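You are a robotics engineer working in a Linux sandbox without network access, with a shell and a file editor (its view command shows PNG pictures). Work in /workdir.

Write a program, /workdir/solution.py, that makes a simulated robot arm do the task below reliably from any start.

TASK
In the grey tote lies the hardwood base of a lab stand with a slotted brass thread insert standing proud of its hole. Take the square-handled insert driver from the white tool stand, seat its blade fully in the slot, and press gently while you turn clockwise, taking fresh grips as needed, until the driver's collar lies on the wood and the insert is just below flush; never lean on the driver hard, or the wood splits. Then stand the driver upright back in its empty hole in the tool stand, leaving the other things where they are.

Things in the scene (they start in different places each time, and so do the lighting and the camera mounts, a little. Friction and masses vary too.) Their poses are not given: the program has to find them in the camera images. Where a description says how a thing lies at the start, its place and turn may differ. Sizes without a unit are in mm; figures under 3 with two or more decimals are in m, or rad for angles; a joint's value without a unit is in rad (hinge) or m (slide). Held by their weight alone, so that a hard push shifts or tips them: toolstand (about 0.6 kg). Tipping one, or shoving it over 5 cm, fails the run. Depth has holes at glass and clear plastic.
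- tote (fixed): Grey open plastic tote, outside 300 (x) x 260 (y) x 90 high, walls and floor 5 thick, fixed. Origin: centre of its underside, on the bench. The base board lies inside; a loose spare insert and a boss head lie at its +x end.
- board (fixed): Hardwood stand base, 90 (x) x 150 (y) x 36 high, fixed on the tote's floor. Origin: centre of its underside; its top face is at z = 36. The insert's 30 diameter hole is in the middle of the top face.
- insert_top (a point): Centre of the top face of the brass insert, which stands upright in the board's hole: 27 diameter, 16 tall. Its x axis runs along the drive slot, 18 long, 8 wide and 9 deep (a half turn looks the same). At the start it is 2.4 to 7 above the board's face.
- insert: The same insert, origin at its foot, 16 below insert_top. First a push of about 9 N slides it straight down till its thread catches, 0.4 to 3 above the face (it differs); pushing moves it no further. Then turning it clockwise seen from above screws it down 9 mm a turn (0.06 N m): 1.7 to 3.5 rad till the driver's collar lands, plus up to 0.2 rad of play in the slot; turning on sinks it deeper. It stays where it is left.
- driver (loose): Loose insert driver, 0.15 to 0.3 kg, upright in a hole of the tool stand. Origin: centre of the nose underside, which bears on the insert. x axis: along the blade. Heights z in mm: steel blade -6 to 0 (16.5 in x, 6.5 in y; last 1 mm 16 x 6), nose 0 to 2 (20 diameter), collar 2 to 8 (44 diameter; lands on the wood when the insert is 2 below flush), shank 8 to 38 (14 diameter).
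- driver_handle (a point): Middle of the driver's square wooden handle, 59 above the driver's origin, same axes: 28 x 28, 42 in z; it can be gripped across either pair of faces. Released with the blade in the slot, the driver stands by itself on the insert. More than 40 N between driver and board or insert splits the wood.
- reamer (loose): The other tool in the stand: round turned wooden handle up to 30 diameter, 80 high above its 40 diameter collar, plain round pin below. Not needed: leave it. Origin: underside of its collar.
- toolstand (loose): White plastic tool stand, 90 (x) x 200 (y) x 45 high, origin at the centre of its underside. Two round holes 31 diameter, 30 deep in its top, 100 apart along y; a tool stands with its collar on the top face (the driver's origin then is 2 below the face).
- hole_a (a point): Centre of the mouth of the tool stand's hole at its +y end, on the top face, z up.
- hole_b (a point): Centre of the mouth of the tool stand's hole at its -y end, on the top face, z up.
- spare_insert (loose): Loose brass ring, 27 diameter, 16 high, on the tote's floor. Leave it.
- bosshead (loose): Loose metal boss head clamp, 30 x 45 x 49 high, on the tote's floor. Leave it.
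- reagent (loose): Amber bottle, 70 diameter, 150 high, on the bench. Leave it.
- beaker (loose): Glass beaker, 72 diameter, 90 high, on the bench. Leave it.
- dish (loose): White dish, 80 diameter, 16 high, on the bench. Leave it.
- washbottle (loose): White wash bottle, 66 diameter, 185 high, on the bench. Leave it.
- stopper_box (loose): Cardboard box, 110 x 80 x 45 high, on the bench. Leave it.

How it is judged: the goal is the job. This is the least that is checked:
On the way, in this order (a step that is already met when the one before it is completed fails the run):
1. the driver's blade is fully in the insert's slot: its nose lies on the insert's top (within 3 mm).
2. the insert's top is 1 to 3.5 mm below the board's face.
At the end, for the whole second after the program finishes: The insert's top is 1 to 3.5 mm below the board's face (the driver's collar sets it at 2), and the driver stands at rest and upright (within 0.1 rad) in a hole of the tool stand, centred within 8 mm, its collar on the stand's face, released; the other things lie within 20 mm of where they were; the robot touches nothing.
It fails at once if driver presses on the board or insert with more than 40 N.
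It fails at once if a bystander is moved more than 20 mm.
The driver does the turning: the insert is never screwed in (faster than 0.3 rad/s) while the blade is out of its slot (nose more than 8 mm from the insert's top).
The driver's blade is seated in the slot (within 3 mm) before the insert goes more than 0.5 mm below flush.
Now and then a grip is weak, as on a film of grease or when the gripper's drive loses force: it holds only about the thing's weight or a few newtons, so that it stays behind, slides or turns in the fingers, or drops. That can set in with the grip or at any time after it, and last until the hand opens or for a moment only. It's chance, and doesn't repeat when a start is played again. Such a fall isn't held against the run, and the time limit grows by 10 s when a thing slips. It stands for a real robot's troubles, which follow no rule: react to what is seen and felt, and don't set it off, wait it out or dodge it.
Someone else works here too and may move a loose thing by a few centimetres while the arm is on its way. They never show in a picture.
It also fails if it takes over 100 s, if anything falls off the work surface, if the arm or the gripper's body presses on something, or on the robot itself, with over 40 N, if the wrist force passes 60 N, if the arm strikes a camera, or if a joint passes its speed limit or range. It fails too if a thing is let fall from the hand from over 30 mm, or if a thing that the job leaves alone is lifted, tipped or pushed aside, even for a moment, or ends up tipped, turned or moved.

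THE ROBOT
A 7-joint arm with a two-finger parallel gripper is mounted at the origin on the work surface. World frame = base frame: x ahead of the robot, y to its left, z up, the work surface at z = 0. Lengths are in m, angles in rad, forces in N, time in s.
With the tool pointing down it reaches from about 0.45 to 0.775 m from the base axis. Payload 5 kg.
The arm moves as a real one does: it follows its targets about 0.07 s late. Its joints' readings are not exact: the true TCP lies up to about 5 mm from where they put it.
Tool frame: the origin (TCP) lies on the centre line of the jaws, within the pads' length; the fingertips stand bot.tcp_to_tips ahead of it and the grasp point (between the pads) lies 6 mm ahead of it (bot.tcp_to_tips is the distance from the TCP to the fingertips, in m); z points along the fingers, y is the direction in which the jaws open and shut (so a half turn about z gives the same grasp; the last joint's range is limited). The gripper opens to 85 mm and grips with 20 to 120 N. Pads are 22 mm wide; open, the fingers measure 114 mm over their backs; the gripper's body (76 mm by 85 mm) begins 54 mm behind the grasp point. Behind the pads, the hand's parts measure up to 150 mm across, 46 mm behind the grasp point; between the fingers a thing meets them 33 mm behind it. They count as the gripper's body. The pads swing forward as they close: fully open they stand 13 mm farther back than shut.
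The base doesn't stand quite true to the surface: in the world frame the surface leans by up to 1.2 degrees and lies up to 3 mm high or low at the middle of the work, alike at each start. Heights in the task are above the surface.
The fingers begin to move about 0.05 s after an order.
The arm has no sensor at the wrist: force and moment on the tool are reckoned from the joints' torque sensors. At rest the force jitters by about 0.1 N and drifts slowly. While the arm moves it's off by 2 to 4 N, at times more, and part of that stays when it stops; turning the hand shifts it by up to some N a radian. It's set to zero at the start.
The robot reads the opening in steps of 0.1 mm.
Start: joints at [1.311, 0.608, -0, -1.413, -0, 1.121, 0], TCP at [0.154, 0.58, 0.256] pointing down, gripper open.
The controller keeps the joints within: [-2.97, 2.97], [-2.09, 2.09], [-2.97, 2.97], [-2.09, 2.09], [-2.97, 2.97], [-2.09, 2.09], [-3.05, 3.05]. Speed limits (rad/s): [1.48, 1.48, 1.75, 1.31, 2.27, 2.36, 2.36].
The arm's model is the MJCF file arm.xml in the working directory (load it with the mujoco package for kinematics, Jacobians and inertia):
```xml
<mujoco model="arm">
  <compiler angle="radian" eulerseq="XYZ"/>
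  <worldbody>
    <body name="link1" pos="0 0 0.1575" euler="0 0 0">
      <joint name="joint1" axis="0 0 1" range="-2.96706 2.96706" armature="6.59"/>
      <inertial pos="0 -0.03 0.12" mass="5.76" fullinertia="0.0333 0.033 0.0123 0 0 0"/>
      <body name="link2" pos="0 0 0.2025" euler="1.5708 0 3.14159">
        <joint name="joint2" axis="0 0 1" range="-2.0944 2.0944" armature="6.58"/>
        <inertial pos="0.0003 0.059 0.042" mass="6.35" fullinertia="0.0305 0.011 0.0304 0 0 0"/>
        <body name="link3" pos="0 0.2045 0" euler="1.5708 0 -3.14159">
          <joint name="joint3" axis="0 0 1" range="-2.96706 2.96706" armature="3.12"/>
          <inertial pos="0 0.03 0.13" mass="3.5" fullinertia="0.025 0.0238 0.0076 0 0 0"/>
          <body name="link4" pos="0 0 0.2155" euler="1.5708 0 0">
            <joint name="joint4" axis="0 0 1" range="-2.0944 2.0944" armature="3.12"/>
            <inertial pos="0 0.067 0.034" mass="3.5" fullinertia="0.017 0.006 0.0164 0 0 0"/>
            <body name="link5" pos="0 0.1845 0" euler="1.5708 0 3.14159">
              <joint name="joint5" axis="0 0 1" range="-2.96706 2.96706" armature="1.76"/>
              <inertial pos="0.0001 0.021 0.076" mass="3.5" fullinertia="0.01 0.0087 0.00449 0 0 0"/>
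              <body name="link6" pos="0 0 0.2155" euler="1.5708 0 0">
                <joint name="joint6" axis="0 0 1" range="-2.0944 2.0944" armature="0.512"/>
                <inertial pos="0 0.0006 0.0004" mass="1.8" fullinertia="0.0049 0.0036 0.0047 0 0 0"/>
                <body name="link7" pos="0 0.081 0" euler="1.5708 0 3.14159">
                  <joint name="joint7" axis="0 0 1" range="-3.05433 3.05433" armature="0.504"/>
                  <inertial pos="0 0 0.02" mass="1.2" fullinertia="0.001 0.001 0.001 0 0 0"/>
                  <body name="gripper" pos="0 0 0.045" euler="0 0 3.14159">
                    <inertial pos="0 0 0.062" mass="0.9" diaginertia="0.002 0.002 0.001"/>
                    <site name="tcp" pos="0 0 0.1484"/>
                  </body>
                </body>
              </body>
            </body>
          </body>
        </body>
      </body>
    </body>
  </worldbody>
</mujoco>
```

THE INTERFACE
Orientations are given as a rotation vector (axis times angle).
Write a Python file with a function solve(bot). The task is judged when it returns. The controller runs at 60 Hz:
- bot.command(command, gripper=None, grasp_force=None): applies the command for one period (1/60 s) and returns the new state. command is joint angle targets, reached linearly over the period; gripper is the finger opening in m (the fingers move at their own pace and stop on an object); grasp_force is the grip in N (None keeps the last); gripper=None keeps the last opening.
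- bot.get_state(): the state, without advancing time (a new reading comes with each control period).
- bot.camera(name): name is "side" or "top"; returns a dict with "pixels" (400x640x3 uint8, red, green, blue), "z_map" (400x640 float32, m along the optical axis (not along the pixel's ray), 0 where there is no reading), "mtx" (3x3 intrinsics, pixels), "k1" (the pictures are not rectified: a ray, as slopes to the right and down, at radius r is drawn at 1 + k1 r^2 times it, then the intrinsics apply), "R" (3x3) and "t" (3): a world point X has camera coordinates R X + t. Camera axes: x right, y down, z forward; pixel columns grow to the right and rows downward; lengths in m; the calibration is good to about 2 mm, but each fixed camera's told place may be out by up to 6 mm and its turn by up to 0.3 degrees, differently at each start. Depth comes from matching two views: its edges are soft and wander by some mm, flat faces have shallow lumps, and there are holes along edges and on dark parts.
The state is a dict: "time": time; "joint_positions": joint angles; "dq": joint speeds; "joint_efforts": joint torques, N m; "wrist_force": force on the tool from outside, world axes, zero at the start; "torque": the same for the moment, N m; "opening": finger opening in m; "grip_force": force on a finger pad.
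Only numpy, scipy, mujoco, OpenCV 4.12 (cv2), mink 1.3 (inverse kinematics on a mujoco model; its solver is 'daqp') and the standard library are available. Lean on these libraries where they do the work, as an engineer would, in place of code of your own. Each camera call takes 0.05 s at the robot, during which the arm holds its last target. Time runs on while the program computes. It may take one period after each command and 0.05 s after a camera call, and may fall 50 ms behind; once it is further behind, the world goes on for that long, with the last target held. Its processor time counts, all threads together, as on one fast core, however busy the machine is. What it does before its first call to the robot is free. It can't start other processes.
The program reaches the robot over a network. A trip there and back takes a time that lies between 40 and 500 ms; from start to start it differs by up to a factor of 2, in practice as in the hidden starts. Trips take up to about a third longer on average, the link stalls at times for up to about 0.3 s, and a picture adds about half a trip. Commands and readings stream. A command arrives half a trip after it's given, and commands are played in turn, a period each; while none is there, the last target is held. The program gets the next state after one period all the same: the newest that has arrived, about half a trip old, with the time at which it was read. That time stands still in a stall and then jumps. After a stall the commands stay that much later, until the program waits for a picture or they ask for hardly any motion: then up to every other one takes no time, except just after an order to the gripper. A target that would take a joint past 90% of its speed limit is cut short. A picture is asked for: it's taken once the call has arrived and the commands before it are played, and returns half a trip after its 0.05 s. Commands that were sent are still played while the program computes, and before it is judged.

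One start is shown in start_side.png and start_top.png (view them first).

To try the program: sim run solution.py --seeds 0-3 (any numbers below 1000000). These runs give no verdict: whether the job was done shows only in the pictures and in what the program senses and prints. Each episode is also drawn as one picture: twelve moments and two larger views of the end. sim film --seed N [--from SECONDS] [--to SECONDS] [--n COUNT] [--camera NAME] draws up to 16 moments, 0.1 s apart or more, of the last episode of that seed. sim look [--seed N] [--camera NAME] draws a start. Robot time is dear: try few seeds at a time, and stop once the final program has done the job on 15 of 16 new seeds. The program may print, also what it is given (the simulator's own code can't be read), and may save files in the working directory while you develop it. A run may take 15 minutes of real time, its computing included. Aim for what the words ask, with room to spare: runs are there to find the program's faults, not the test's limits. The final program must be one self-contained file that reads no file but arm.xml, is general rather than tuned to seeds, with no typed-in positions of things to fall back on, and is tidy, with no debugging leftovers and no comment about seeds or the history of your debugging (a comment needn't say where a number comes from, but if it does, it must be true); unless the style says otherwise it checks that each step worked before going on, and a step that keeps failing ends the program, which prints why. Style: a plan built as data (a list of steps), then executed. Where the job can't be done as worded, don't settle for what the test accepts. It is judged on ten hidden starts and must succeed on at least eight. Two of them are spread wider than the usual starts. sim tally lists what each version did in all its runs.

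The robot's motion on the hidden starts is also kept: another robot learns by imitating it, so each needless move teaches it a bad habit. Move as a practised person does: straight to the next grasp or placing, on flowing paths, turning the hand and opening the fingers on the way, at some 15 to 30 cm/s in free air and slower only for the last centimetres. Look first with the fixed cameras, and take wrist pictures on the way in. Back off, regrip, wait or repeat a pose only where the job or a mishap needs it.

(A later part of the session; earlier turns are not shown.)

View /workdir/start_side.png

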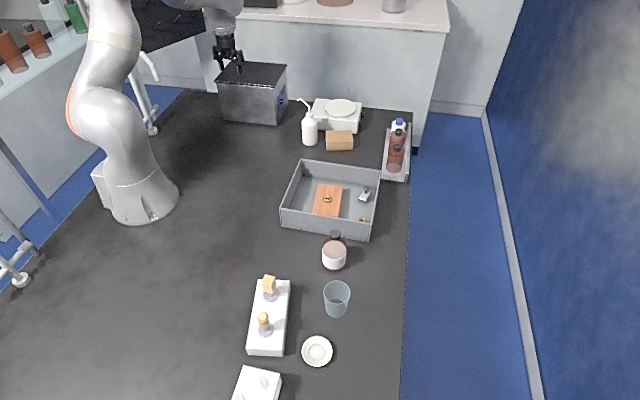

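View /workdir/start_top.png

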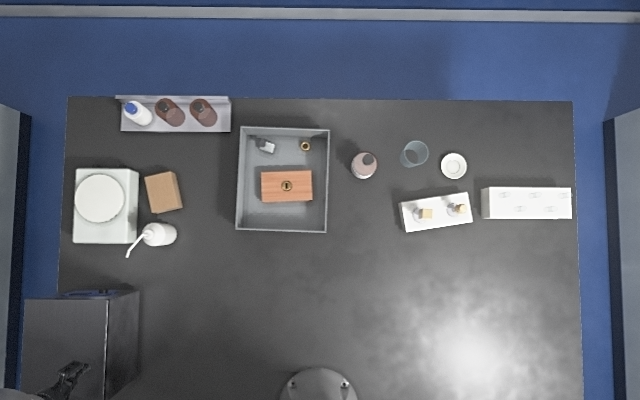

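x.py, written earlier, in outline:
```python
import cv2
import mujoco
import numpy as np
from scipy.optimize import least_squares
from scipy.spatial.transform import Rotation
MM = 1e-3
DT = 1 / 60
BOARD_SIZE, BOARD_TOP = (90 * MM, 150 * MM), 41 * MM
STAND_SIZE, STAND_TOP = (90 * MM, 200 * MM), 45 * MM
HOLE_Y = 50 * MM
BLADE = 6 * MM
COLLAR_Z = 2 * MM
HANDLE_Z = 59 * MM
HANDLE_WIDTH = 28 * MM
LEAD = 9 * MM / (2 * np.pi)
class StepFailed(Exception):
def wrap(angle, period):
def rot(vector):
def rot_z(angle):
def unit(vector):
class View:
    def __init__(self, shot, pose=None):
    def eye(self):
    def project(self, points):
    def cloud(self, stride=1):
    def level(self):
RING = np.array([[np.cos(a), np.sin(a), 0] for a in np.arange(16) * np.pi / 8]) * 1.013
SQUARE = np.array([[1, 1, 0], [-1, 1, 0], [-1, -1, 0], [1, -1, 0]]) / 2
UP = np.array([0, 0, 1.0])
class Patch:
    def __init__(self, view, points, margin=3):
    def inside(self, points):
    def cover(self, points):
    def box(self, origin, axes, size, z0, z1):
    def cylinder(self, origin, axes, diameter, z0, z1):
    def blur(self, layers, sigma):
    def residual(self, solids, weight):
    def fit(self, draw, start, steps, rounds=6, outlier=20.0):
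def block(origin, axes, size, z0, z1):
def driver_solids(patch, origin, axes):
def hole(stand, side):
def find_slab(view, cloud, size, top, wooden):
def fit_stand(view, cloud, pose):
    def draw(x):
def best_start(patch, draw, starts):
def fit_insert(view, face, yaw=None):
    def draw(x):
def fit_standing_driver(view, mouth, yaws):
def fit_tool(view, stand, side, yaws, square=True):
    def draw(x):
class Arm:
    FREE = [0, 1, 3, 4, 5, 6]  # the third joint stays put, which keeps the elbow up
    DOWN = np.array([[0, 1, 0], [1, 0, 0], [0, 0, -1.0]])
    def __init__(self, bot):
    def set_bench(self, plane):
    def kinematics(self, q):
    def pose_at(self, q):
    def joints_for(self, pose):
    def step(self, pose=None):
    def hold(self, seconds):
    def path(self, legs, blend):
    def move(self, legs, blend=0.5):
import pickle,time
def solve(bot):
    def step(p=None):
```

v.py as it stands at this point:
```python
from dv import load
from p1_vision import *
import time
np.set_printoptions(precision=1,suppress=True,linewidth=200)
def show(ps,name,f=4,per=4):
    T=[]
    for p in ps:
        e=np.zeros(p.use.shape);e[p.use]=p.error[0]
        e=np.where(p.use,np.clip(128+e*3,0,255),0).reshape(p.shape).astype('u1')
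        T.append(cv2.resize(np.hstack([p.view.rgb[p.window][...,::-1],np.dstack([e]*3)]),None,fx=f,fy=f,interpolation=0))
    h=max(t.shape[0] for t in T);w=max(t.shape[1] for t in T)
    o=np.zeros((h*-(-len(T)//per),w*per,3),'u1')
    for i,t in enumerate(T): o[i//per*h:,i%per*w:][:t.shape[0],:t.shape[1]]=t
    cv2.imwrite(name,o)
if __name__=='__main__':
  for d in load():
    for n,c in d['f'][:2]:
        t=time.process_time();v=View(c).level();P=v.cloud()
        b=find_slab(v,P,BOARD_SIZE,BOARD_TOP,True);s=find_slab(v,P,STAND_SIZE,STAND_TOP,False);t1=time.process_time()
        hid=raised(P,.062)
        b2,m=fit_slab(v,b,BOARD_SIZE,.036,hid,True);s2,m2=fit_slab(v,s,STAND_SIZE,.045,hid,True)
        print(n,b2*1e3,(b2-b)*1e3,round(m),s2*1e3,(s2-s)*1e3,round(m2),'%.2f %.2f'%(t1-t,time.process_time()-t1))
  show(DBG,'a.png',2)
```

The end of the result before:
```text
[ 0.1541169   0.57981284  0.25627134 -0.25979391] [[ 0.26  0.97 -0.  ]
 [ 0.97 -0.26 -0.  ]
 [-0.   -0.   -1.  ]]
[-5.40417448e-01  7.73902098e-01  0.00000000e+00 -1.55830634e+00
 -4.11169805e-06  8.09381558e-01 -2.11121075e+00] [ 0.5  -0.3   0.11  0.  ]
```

```bash
cd /workdir; export OMP_NUM_THREADS=1 OPENBLAS_NUM_THREADS=1
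sim run x.py --seeds 0-2
cat > pl.py <<'E'
import numpy as np,cv2
COL=[(0,0,220),(0,150,0),(220,0,0),(0,160,220),(160,0,160),(90,90,90)]
def plot(t,rows,tags=None,W=1500,H=170):
    out=[]
    for name,Y in rows:
        im=np.full((H,W,3),255,'u1');Y=np.asarray(Y).reshape(len(t),-1);lo,hi=np.nanmin(Y),np.nanmax(Y)+1e-9
        X=60+(t-t[0])/(t[-1]-t[0])*(W-70);fy=lambda y:H-12-(y-lo)/(hi-lo)*(H-24)
        st=10**np.floor(np.log10((hi-lo)/3));st*=[k for k in(1,2,5,10) if (hi-lo)/st/k<9][0]
        for g in np.arange(np.ceil(lo/st),hi/st)*st:
            cv2.line(im,(60,int(fy(g))),(W,int(fy(g))),(225,)*3);cv2.putText(im,'%g'%round(g,5),(2,int(fy(g))+4),0,.38,(0,0,0))
        for s in np.arange(np.ceil(t[0]),t[-1]):
            x=int(np.interp(s,t,X));cv2.line(im,(x,0),(x,H),(235,)*3);cv2.putText(im,'%d'%s,(x,H-2),0,.33,(0,0,0))
        if tags:
            for i in range(len(t)):
                if i==0 or tags[i]!=tags[i-1]:
                    cv2.line(im,(int(X[i]),0),(int(X[i]),H),(150,)*3)
                    if not out: cv2.putText(im,tags[i],(int(X[i]),24+i%3*10),0,.4,(0,0,0))
        for j in range(Y.shape[1]): cv2.polylines(im,[np.int32(np.c_[X,fy(Y[:,j])])],False,COL[j%6])
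        cv2.putText(im,name,(62,11),0,.45,(0,0,0));im[-1]=0;out.append(im)
    return np.vstack(out)
E
cat > v3.py <<'E'
from x import *
from pl import *
import glob
A=[];B=[]
for f in sorted(glob.glob('data/e1_*')):
    L,S,R,k=pickle.load(open(f,'rb'));T=[l[0] for l in L];L=np.array([l[1] for l in L])
    A.append(plot(L[:,0],[('z',np.clip(L[:,[3,7]],0,.13)*1e3),('F',L[:,9:12]),('M',L[:,12:15]),('open,grip',L[:,15:17]*[1e3,1])],T,H=140))
    row=[]
    for n,p,s,t in S[1:]:
        v=View(s,R[1][:2]);c=v.project(p[:3]).round()+.5
        row.append(cv2.resize(cv2.getRectSubPix(v.rgb,(70,110),tuple(c)),None,fx=4,fy=4,interpolation=0)[...,::-1])
    B.append(np.hstack(row))
cv2.imwrite('a.png',np.vstack(A));cv2.imwrite('b.png',np.vstack(B))
cv2.imwrite('c.png',np.vstack([np.hstack([S[i][2]['pixels'],S[i][3]['pixels']]) for i in(1,4)])[...,::-1])
E
python v3.py
```

View /workdir/a.png

View /workdir/b.png

View /workdir/c.png

```text
seed 0: ran (29.55 s, 0.17 s of it while the program computed)
  peaks (forces smoothed over 0.04 s; joint_speed as a share of its limit): {'wrist_N': 21.74, 'joint_speed': 0.55}
  printed:
    [ 0.1562  0.5792  0.2634 -0.2598]
seed 1: ran (32.94 s, 0.18 s of it while the program computed)
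  peaks (forces smoothed over 0.04 s; joint_speed as a share of its limit): {'wrist_N': 6.94, 'joint_speed': 0.55}
  printed:
    [ 0.156   0.5794  0.2631 -0.2598]
seed 2: ran (30.31 s, 0.15 s of it while the program computed)
  peaks (forces smoothed over 0.04 s; joint_speed as a share of its limit): {'wrist_N': 17.5, 'joint_speed': 0.55}
  printed:
    [ 0.1579  0.579   0.2668 -0.2598]
seed 0 drawn, picture: /workdir/pics/film_12_0.png
seed 1 drawn, picture: /workdir/pics/film_12_1.png
seed 2 drawn, picture: /workdir/pics/film_12_2.png
3 run
```

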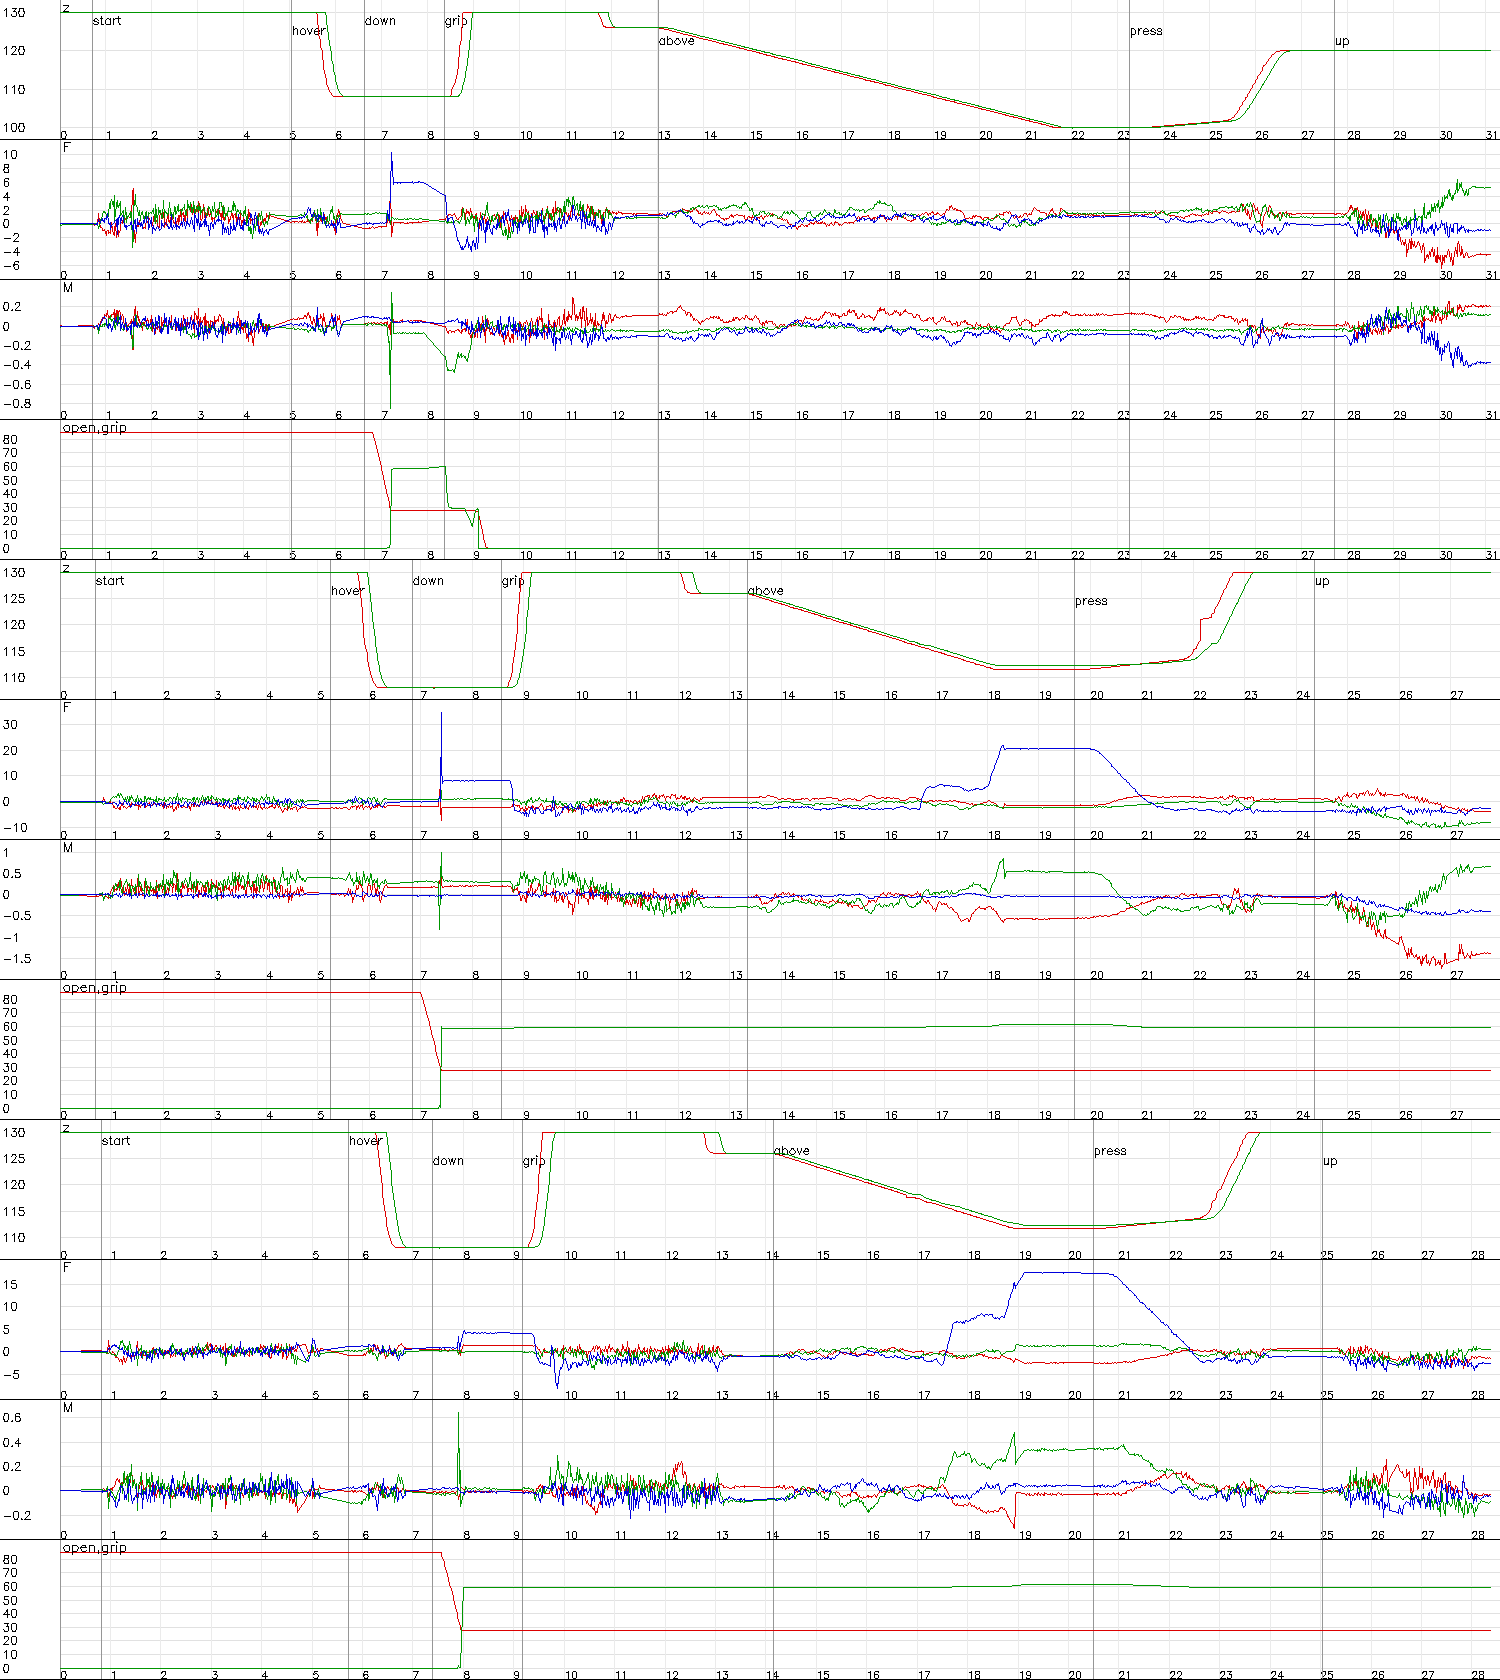

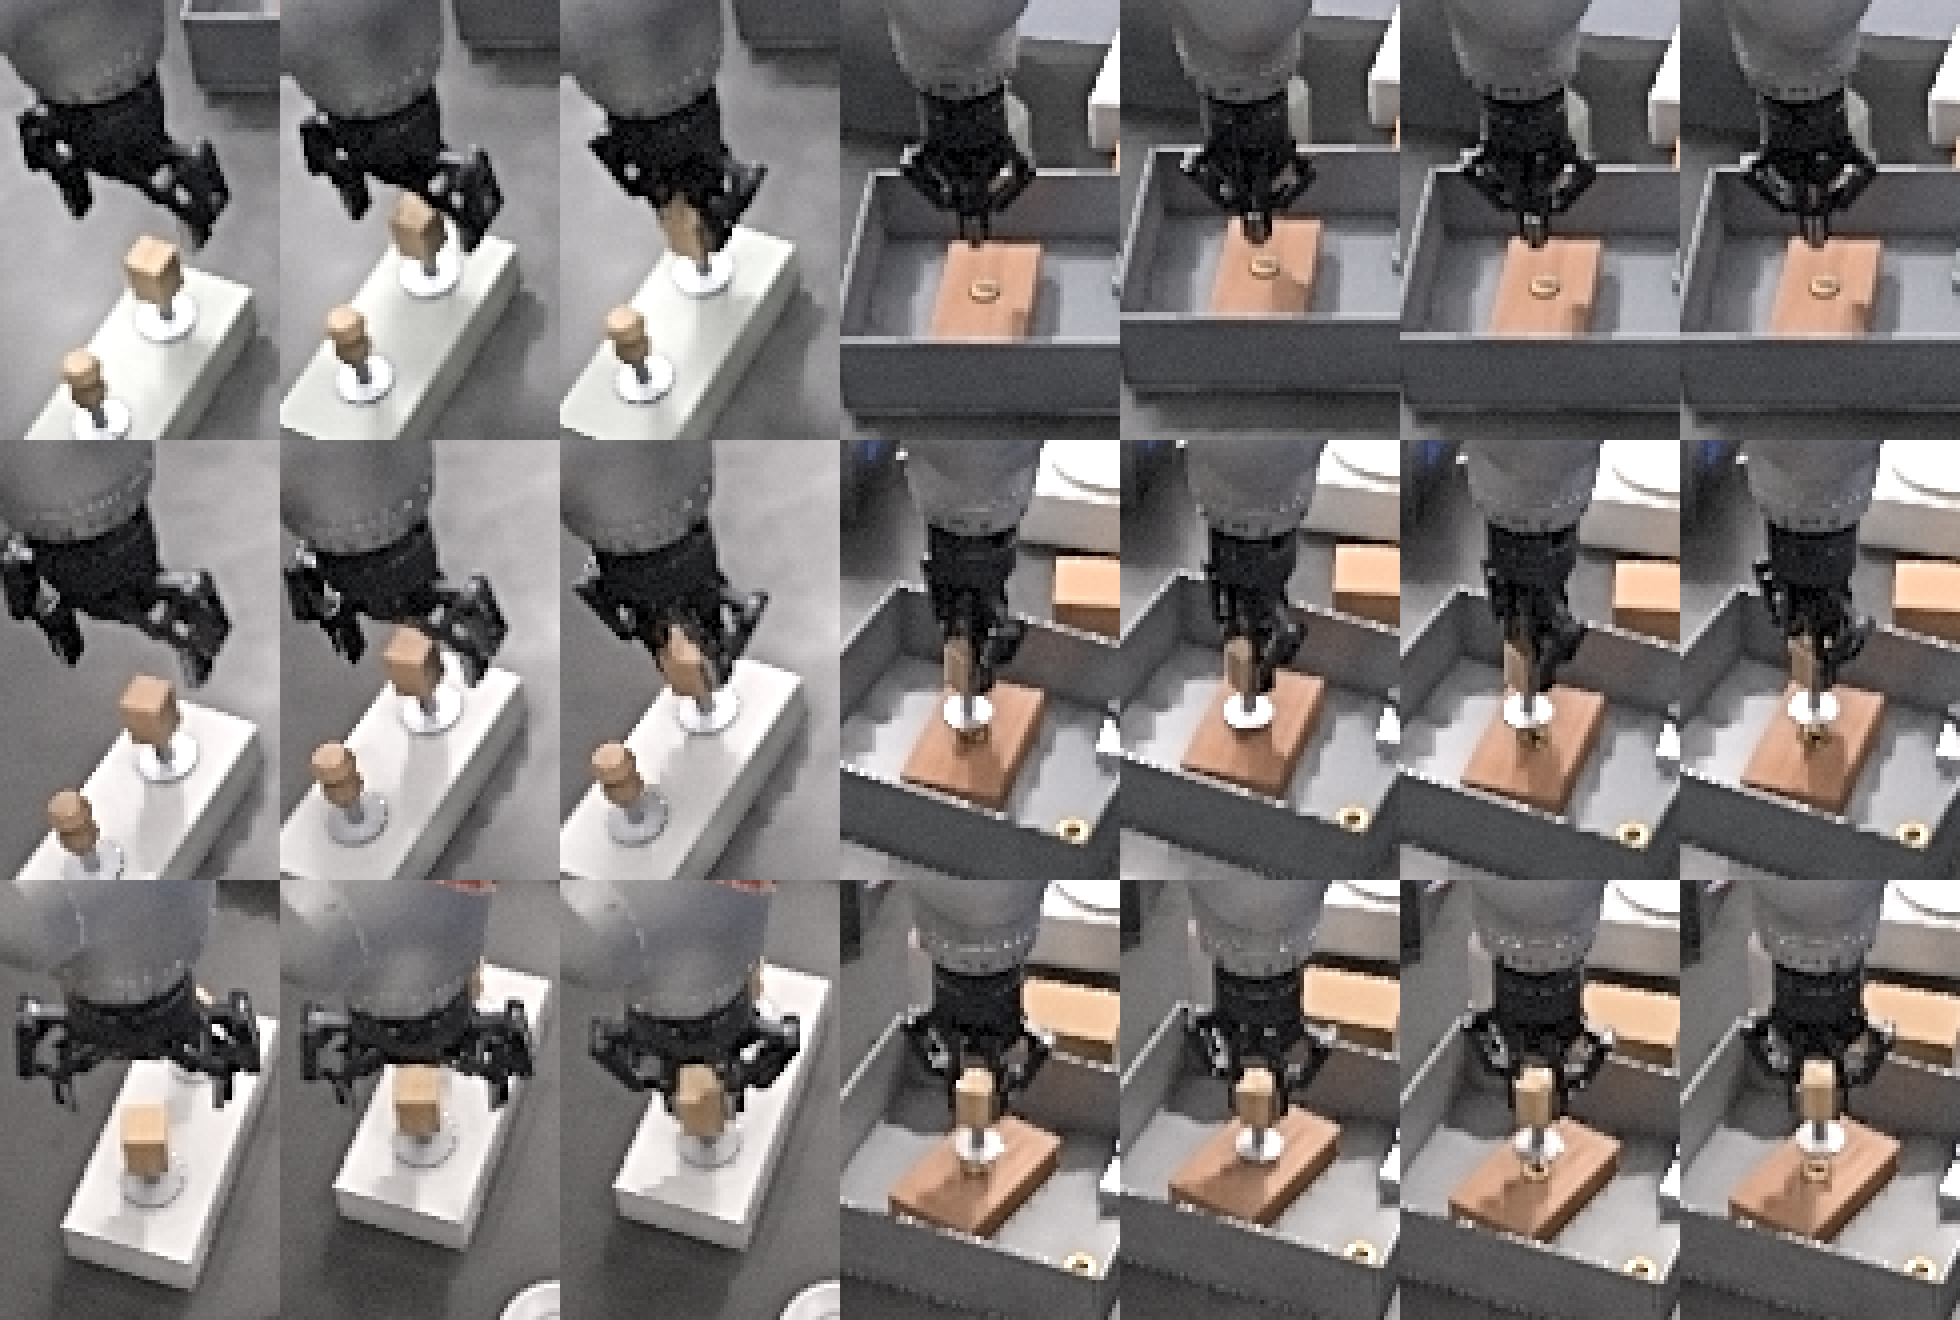

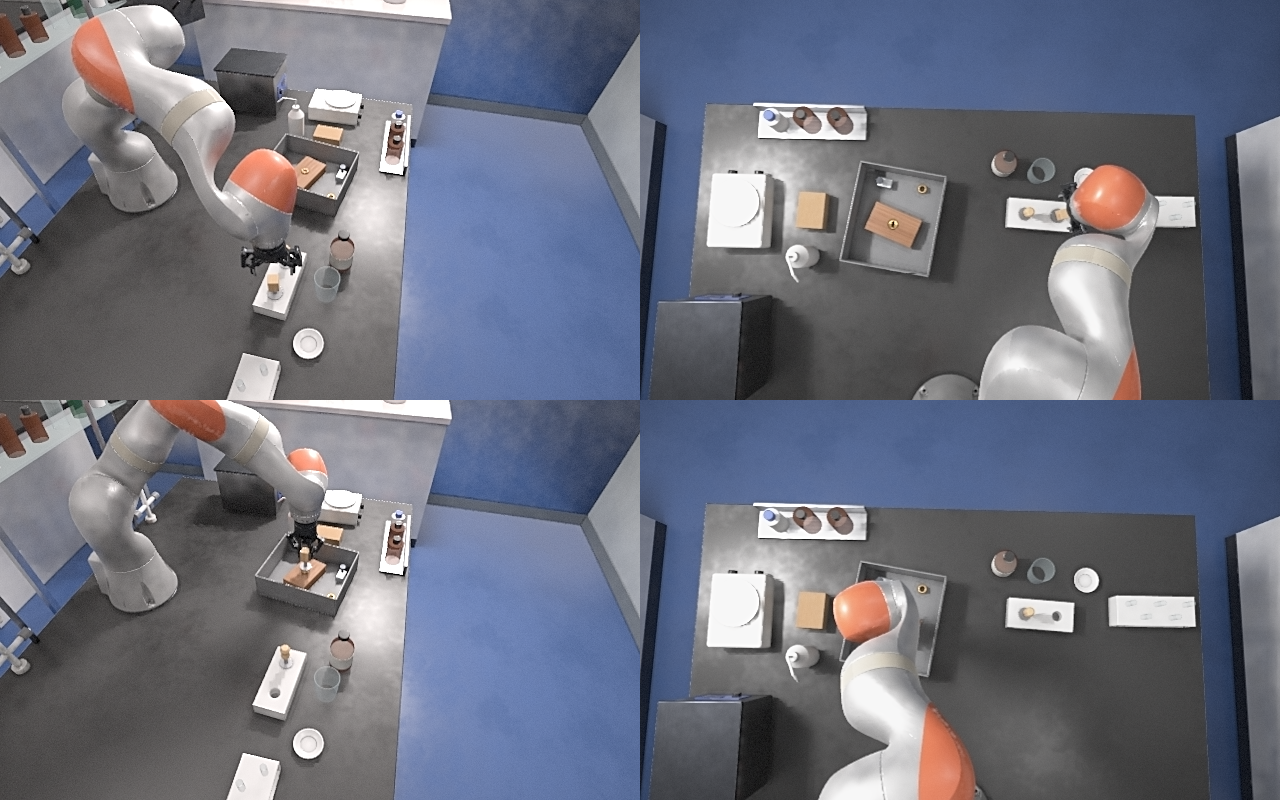

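```bash
cd /workdir; sim film --seed 1 --from 7.8 --to 10.2 --n 12; python - <<'E'
import pickle,glob,numpy as np
np.set_printoptions(precision=2,suppress=True,linewidth=200)
F=sorted(glob.glob('data/e1_*'))
for f,a,b,k in((F[0],7.8,9.3,3),(F[1],7.3,7.6,1),(F[1],16.4,21.8,12)):
    L=np.array([l[1] for l in pickle.load(open(f,'rb'))[0]]);L=L[(L[:,0]>a)&(L[:,0]<b)][::k]
    print(np.c_[L[:,0],L[:,[3,7]]*1e3,(L[:,5:7]-L[:,1:3])*1e3,L[:,9:15],L[:,15]*1e3,L[:,16]])
E
```

```text
picture: /workdir/pics/part_0_1.png
[[  7.81 108.   108.13   0.18  -0.06   0.3    0.71   5.93   0.05  -0.07   0.04  27.38  58.49]
 [  7.88 108.   108.13   0.18  -0.06   0.29   0.67   5.95   0.05  -0.07   0.04  27.38  58.49]
 [  8.38 108.   108.11   0.2   -0.06   0.66   0.45   4.07   0.    -0.32   0.04  27.38  59.93]
 [  8.46 108.08 108.07   0.2   -0.06   1.24   0.23   0.8   -0.06  -0.45   0.05  27.73  30.57]
 [  8.51 108.51 108.06   0.2   -0.06   1.27   0.21   0.99  -0.05  -0.46   0.06  27.73  29.46]
 [  8.53 109.7  108.06   0.2   -0.06   1.27   0.3    0.87  -0.07  -0.46   0.05  27.73  29.37]
 [  8.6  112.05 108.09   0.18  -0.05   1.18   0.43  -0.67  -0.05  -0.42   0.06  27.73  29.3 ]
 [  8.66 115.8  108.23   0.1   -0.02   0.67   0.38  -2.52  -0.04  -0.27   0.06  27.73  29.12]
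 [  8.7  120.95 108.65   0.04  -0.01   0.87   0.03  -2.73  -0.05  -0.31   0.04  27.73  29.08]
 [  8.75 127.26 109.91   0.     0.01   1.57   1.26  -3.29  -0.03  -0.31   0.05  27.73  28.97]
 [  8.8  134.33 112.28  -0.03   0.02   1.48   0.99  -3.29  -0.02  -0.31   0.03  27.73  28.89]
 [  8.84 141.75 115.29  -0.04   0.03   2.08   0.18  -2.5    0.01  -0.35  -0.04  27.73  26.26]
 [  8.9  149.25 121.09  -0.04   0.03   1.15   0.05  -2.98  -0.07  -0.26  -0.    27.73  21.42]
 [  8.95 156.75 127.29  -0.03   0.02   0.75   1.5   -3.34  -0.09  -0.14   0.05  27.61  17.36]
 [  9.   164.25 134.25  -0.03   0.01   0.88   0.65  -2.4   -0.04  -0.06  -0.03  27.49  19.9 ]
 [  9.06 171.75 142.83  -0.04   0.01   1.5    1.25  -1.98   0.03  -0.02  -0.06  27.03  28.03]
 [  9.1  179.25 149.06  -0.04   0.    -0.16   0.1   -2.45  -0.04   0.06   0.    26.21  28.59]
 [  9.15 186.75 156.59   0.    -0.01   1.64   0.03   0.5    0.02  -0.05  -0.12  18.6    0.  ]
 [  9.21 194.25 165.36   0.03  -0.02   0.4    1.31   0.22   0.02   0.01   0.02   9.24   0.  ]
 [  9.25 201.75 171.62   0.03  -0.01   0.27   1.23  -0.51  -0.03   0.03   0.03   2.46   0.  ]
 [  9.29 209.24 177.87   0.03  -0.04   0.93   3.07   0.42   0.08  -0.02   0.03   0.12   0.  ]]
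[[  7.32 108.   108.     0.    -0.    -1.65   0.98   0.14   0.17   0.3   -0.02  40.01   0.  ]
 [  7.33 108.   108.    -0.     0.    -1.69   1.03   0.09   0.17   0.3   -0.03  37.44   0.  ]
 [  7.35 108.   108.    -0.    -0.    -1.59   1.11   0.23   0.16   0.3   -0.03  34.87   0.  ]
 [  7.37 108.   108.     0.01  -0.     4.62   1.92   2.14   0.34  -0.83  -0.01  32.18   2.02]
 [  7.38 108.   108.02   0.07  -0.02  -2.52   1.36   0.21   0.19   0.33  -0.02  29.6    0.  ]
 [  7.4  108.   108.02   0.05  -0.01  -7.31   4.49  34.67   0.65   1.    -0.09  27.49  59.98]
 [  7.42 108.   108.12   0.08  -0.05  -2.83   1.18  13.12   0.24   0.41  -0.02  27.38  58.19]
 [  7.43 108.   108.14   0.09  -0.06  -2.25   0.79   7.09   0.17   0.42  -0.01  27.38  58.38]
 [  7.45 108.   108.14   0.09  -0.06  -2.25   1.03   7.8    0.18   0.34  -0.01  27.38  58.37]
 [  7.47 108.   108.14   0.09  -0.06  -2.3    0.94   8.24   0.19   0.32  -0.    27.38  58.36]
 [  7.48 108.   108.14   0.09  -0.06  -2.21   1.06   8.11   0.19   0.33  -0.02  27.38  58.37]
 [  7.5  108.   108.14   0.09  -0.06  -2.22   0.95   8.18   0.2    0.33  -0.01  27.38  58.37]
 [  7.52 108.   108.14   0.09  -0.06  -2.22   1.02   8.16   0.19   0.32  -0.01  27.38  58.37]
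 [  7.53 108.   108.14   0.09  -0.06  -2.23   1.05   8.13   0.2    0.32  -0.    27.38  58.37]
 [  7.55 108.   108.14   0.09  -0.06  -2.25   1.08   8.23   0.19   0.32  -0.01  27.38  58.37]
 [  7.57 108.   108.14   0.09  -0.06  -2.21   1.04   8.18   0.2    0.33  -0.02  27.38  58.37]
 [  7.58 108.   108.14   0.09  -0.06  -2.15   1.05   8.19   0.19   0.31  -0.01  27.38  58.37]
 [  7.59 108.   108.14   0.09  -0.06  -2.2    1.09   8.16   0.2    0.32  -0.01  27.38  58.37]]
[[ 16.48 116.5  116.94  -0.07  -0.02   1.5   -0.04  -2.53   0.01  -0.25  -0.05  27.38  59.02]
 [ 16.68 115.9  116.37  -0.07  -0.02   1.02   0.15  -2.96   0.    -0.19  -0.05  27.38  59.02]
 [ 16.88 115.3  116.01   0.06   0.01   0.59  -0.43   5.91  -0.18   0.01  -0.06  27.38  59.76]
 [ 17.09 114.7  115.39   0.07   0.01   0.47  -0.71   6.85  -0.18   0.05  -0.06  27.38  59.76]
 [ 17.29 114.1  114.82   0.07   0.01   0.46  -1.36   5.97  -0.31   0.02  -0.05  27.38  59.76]
 [ 17.48 113.5  114.24   0.07   0.01  -0.11  -2.8    5.61  -0.59   0.12   0.01  27.38  59.76]
 [ 17.68 112.9  113.64   0.07   0.01  -0.86  -2.44   4.53  -0.57   0.19   0.03  27.38  59.76]
 [ 17.88 112.3  113.02   0.07   0.01  -0.72  -1.07   4.7   -0.33   0.19  -0.01  27.38  59.76]
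 [ 18.09 111.7  112.45   0.1    0.02  -0.18  -1.21  10.63  -0.31   0.19  -0.06  27.38  60.28]
 [ 18.28 111.55 112.2    0.2    0.05  -2.14  -2.1   21.05  -0.6    0.77  -0.06  27.38  61.74]
 [ 18.49 111.55 112.2    0.32   0.09  -1.4   -2.21  20.56  -0.56   0.55  -0.04  27.38  61.81]
 [ 18.68 111.55 112.2    0.32   0.09  -1.4   -2.16  20.56  -0.56   0.55  -0.04  27.38  61.81]
 [ 18.89 111.55 112.2    0.32   0.09  -1.38  -2.19  20.54  -0.58   0.55  -0.04  27.38  61.81]
 [ 19.07 111.55 112.2    0.32   0.09  -1.32  -2.38  20.47  -0.58   0.54  -0.03  27.38  61.81]
 [ 19.75 111.55 112.2    0.32   0.09  -1.31  -2.15  20.44  -0.55   0.53  -0.04  27.38  61.81]
 [ 19.95 111.58 112.2    0.32   0.09  -1.36  -2.17  20.56  -0.56   0.53  -0.05  27.38  61.81]
 [ 20.16 111.74 112.23   0.3    0.09  -1.03  -1.91  19.27  -0.51   0.48  -0.05  27.38  61.81]
 [ 20.36 111.94 112.29   0.26   0.07  -0.66  -2.    15.62  -0.52   0.34  -0.03  27.38  61.4 ]
 [ 20.56 112.14 112.37   0.21   0.06   0.82  -1.9   11.03  -0.44  -0.    -0.05  27.38  60.8 ]
 [ 20.76 112.34 112.45   0.17   0.05   1.74  -1.42   7.    -0.31  -0.22  -0.06  27.38  60.25]
 [ 20.96 112.54 112.53   0.13   0.03   2.32  -1.11   2.91  -0.23  -0.41  -0.06  27.38  59.73]
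 [ 21.16 112.74 112.62   0.06   0.02   2.32  -0.96  -0.31  -0.16  -0.43  -0.05  27.38  59.42]
 [ 21.36 112.94 112.71  -0.05  -0.01   1.73  -0.59  -1.79  -0.08  -0.29  -0.07  27.38  59.24]
 [ 21.54 113.14 112.87  -0.07  -0.02   1.84  -0.2   -2.56  -0.03  -0.31  -0.08  27.38  59.22]
 [ 21.75 113.34 113.07  -0.07  -0.02   2.11   0.35  -3.08   0.02  -0.37  -0.1   27.38  59.22]]
```

View /workdir/pics/part_0_1.png

View /workdir/pics/film_12_1.png

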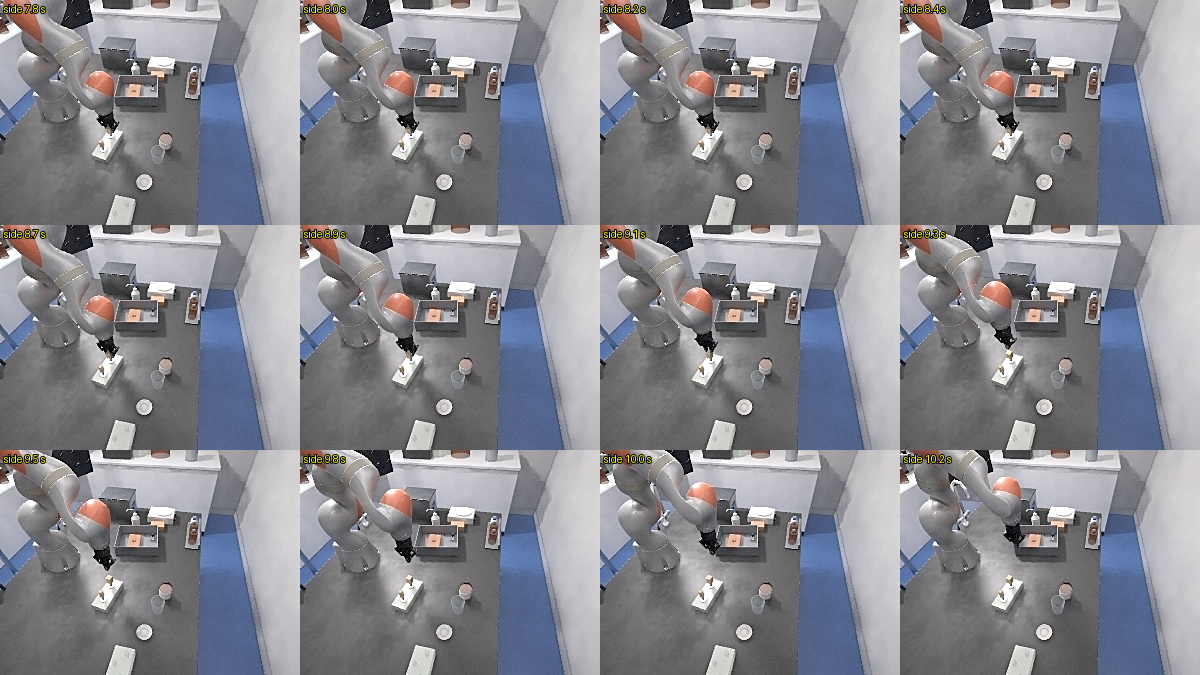

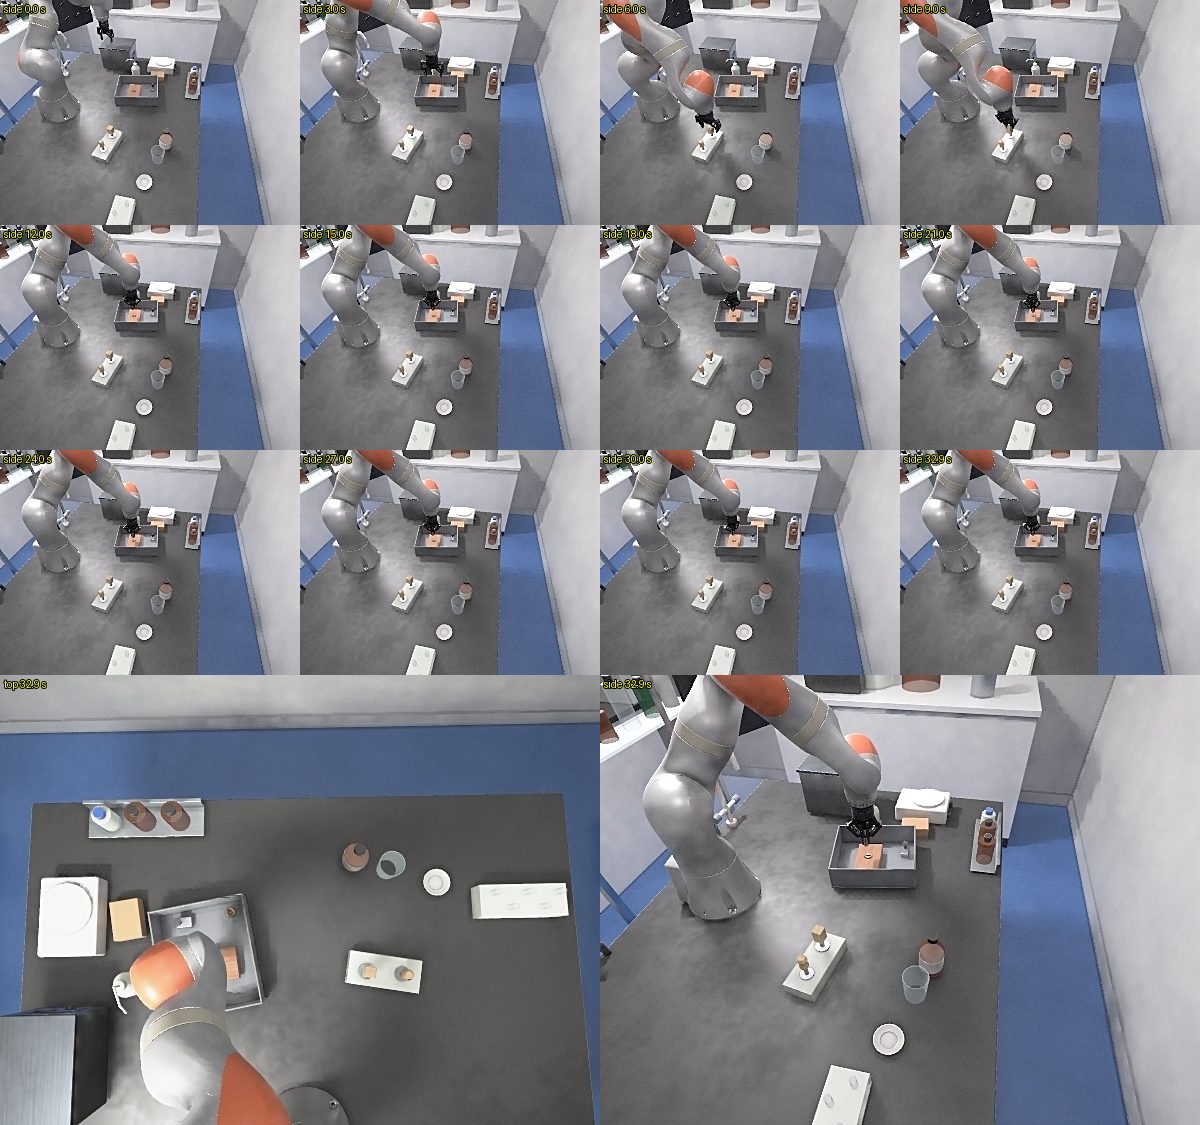

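```bash
cd /workdir; export OMP_NUM_THREADS=1 OPENBLAS_NUM_THREADS=1; cat > v4.py <<'E'
from x import *
from v import show
import glob
np.set_printoptions(precision=2,suppress=True,linewidth=200)
class B:
    def get_state(s): return {'joint_positions':[.3,.7,0,-1.413,0,1.0,-1]}
A=[]
for f in sorted(glob.glob('data/e1_*'))[1:]:
    L,S,R,k=pickle.load(open(f,'rb'));T=np.array([l[0] for l in L]);L=np.array([l[1] for l in L])
    a=Arm(B());r1=L[T=='above'][-20:].mean(0);r0=L[T=='grip'][-10:].mean(0)
    for _ in range(4):a.q=a.joints_for(r1[1:5])
    print('q',a.q,'tau',r1[17:]-r0[17:],'F',r1[9:15]-r0[9:15],'dx',((r1[5:9]-r1[1:5])-(r0[5:9]-r0[1:5]))*1e3)
    v0=View(S[0][2],R[1][:2])
    for n,p,s,t in S[4:]:
        v=View(s,R[1][:2]);o=p[:3]-UP*.065;ax=rot_z(p[3]);out=[]
        for top in(.012,.05):
            pts=np.vstack([o+RING*.033+UP*z for z in(0,top)]);pa=Patch(v,pts,0);pa.use=pa.inside(pts)>0
            def draw(x):
                q=np.r_[x,o[2]];d=driver_solids(pa,q,ax)
                s=np.sign(ax[:,0]@(v.eye-q))
                fi=[[sum(pa.box(q+ax[:,0]*.0215*k,ax,(.015,.022),.041,.1))] for k in(s,-s)]
                return [fi[0],d[0],d[1],fi[1],d[2],pa.cylinder(R[1][2],ax,.028,-.0047,0)]
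            x,m=pa.fit(draw,best_start(pa,draw,[o[:2]+[i*.004,j*.004] for i in range(-2,3) for j in range(-2,3)]),[.2e-3]*2,10);A.append(pa)
            out+=[*(x-o[:2])*1e3,m]
        print(n,np.array(out),(x-R[1][2][:2])*1e3)
show(A,'a.png',8,4)
E
python v4.py
```

View /workdir/a.png

```text
q [ 0.32  0.8   0.   -1.49 -0.    0.85 -0.51] tau [ 0.45 12.01  0.54 -4.95  0.26 -1.27  0.03] F [-3.12 -1.9  22.85 -0.52  0.83  0.03] dx [ 0.39  0.12  0.74 -0.01]
Traceback (most recent call last):
  File "/workdir/v4.py", line 23, in <module>
    x,m=pa.fit(draw,best_start(pa,draw,[o[:2]+[i*.004,j*.004] for i in range(-2,3) for j in range(-2,3)]),[.2e-3]*2,10);A.append(pa)
                    ~~~~~~~~~~^^^^^^^^^^^^^^^^^^^^^^^^^^^^^^^^^^^^^^^^^^^^^^^^^^^^^^^^^^^^^^^^^^^^^^^^^^^
  File "/workdir/x.py", line 233, in best_start
    return min(starts, key=lambda x: np.log1p((patch.residual(draw(x), weight) ** 2).sum(0) / 900).sum())
  File "/workdir/x.py", line 233, in <lambda>
    return min(starts, key=lambda x: np.log1p((patch.residual(draw(x), weight) ** 2).sum(0) / 900).sum())
                                                              ~~~~^^^
  File "/workdir/v4.py", line 22, in draw
    return [fi[0],d[0],d[1],fi[1],d[2],pa.cylinder(R[1][2],ax,.028,-.0047,0)]
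                                       ~~~~~~~~~~~^^^^^^^^^^^^^^^^^^^^^^^^^^
  File "/workdir/x.py", line 137, in cylinder
    low, high = (origin + (RING * diameter / 2 + UP * z) @ axes.T for z in (z0, z1))
    ^^^^^^^^^
  File "/workdir/x.py", line 137, in <genexpr>
    low, high = (origin + (RING * diameter / 2 + UP * z) @ axes.T for z in (z0, z1))
                 ~~~~~~~^~~~~~~~~~~~~~~~~~~~~~~~~~~~~~~~~~~~~~~~~
ValueError: operands could not be broadcast together with shapes (4,) (16,3)
```

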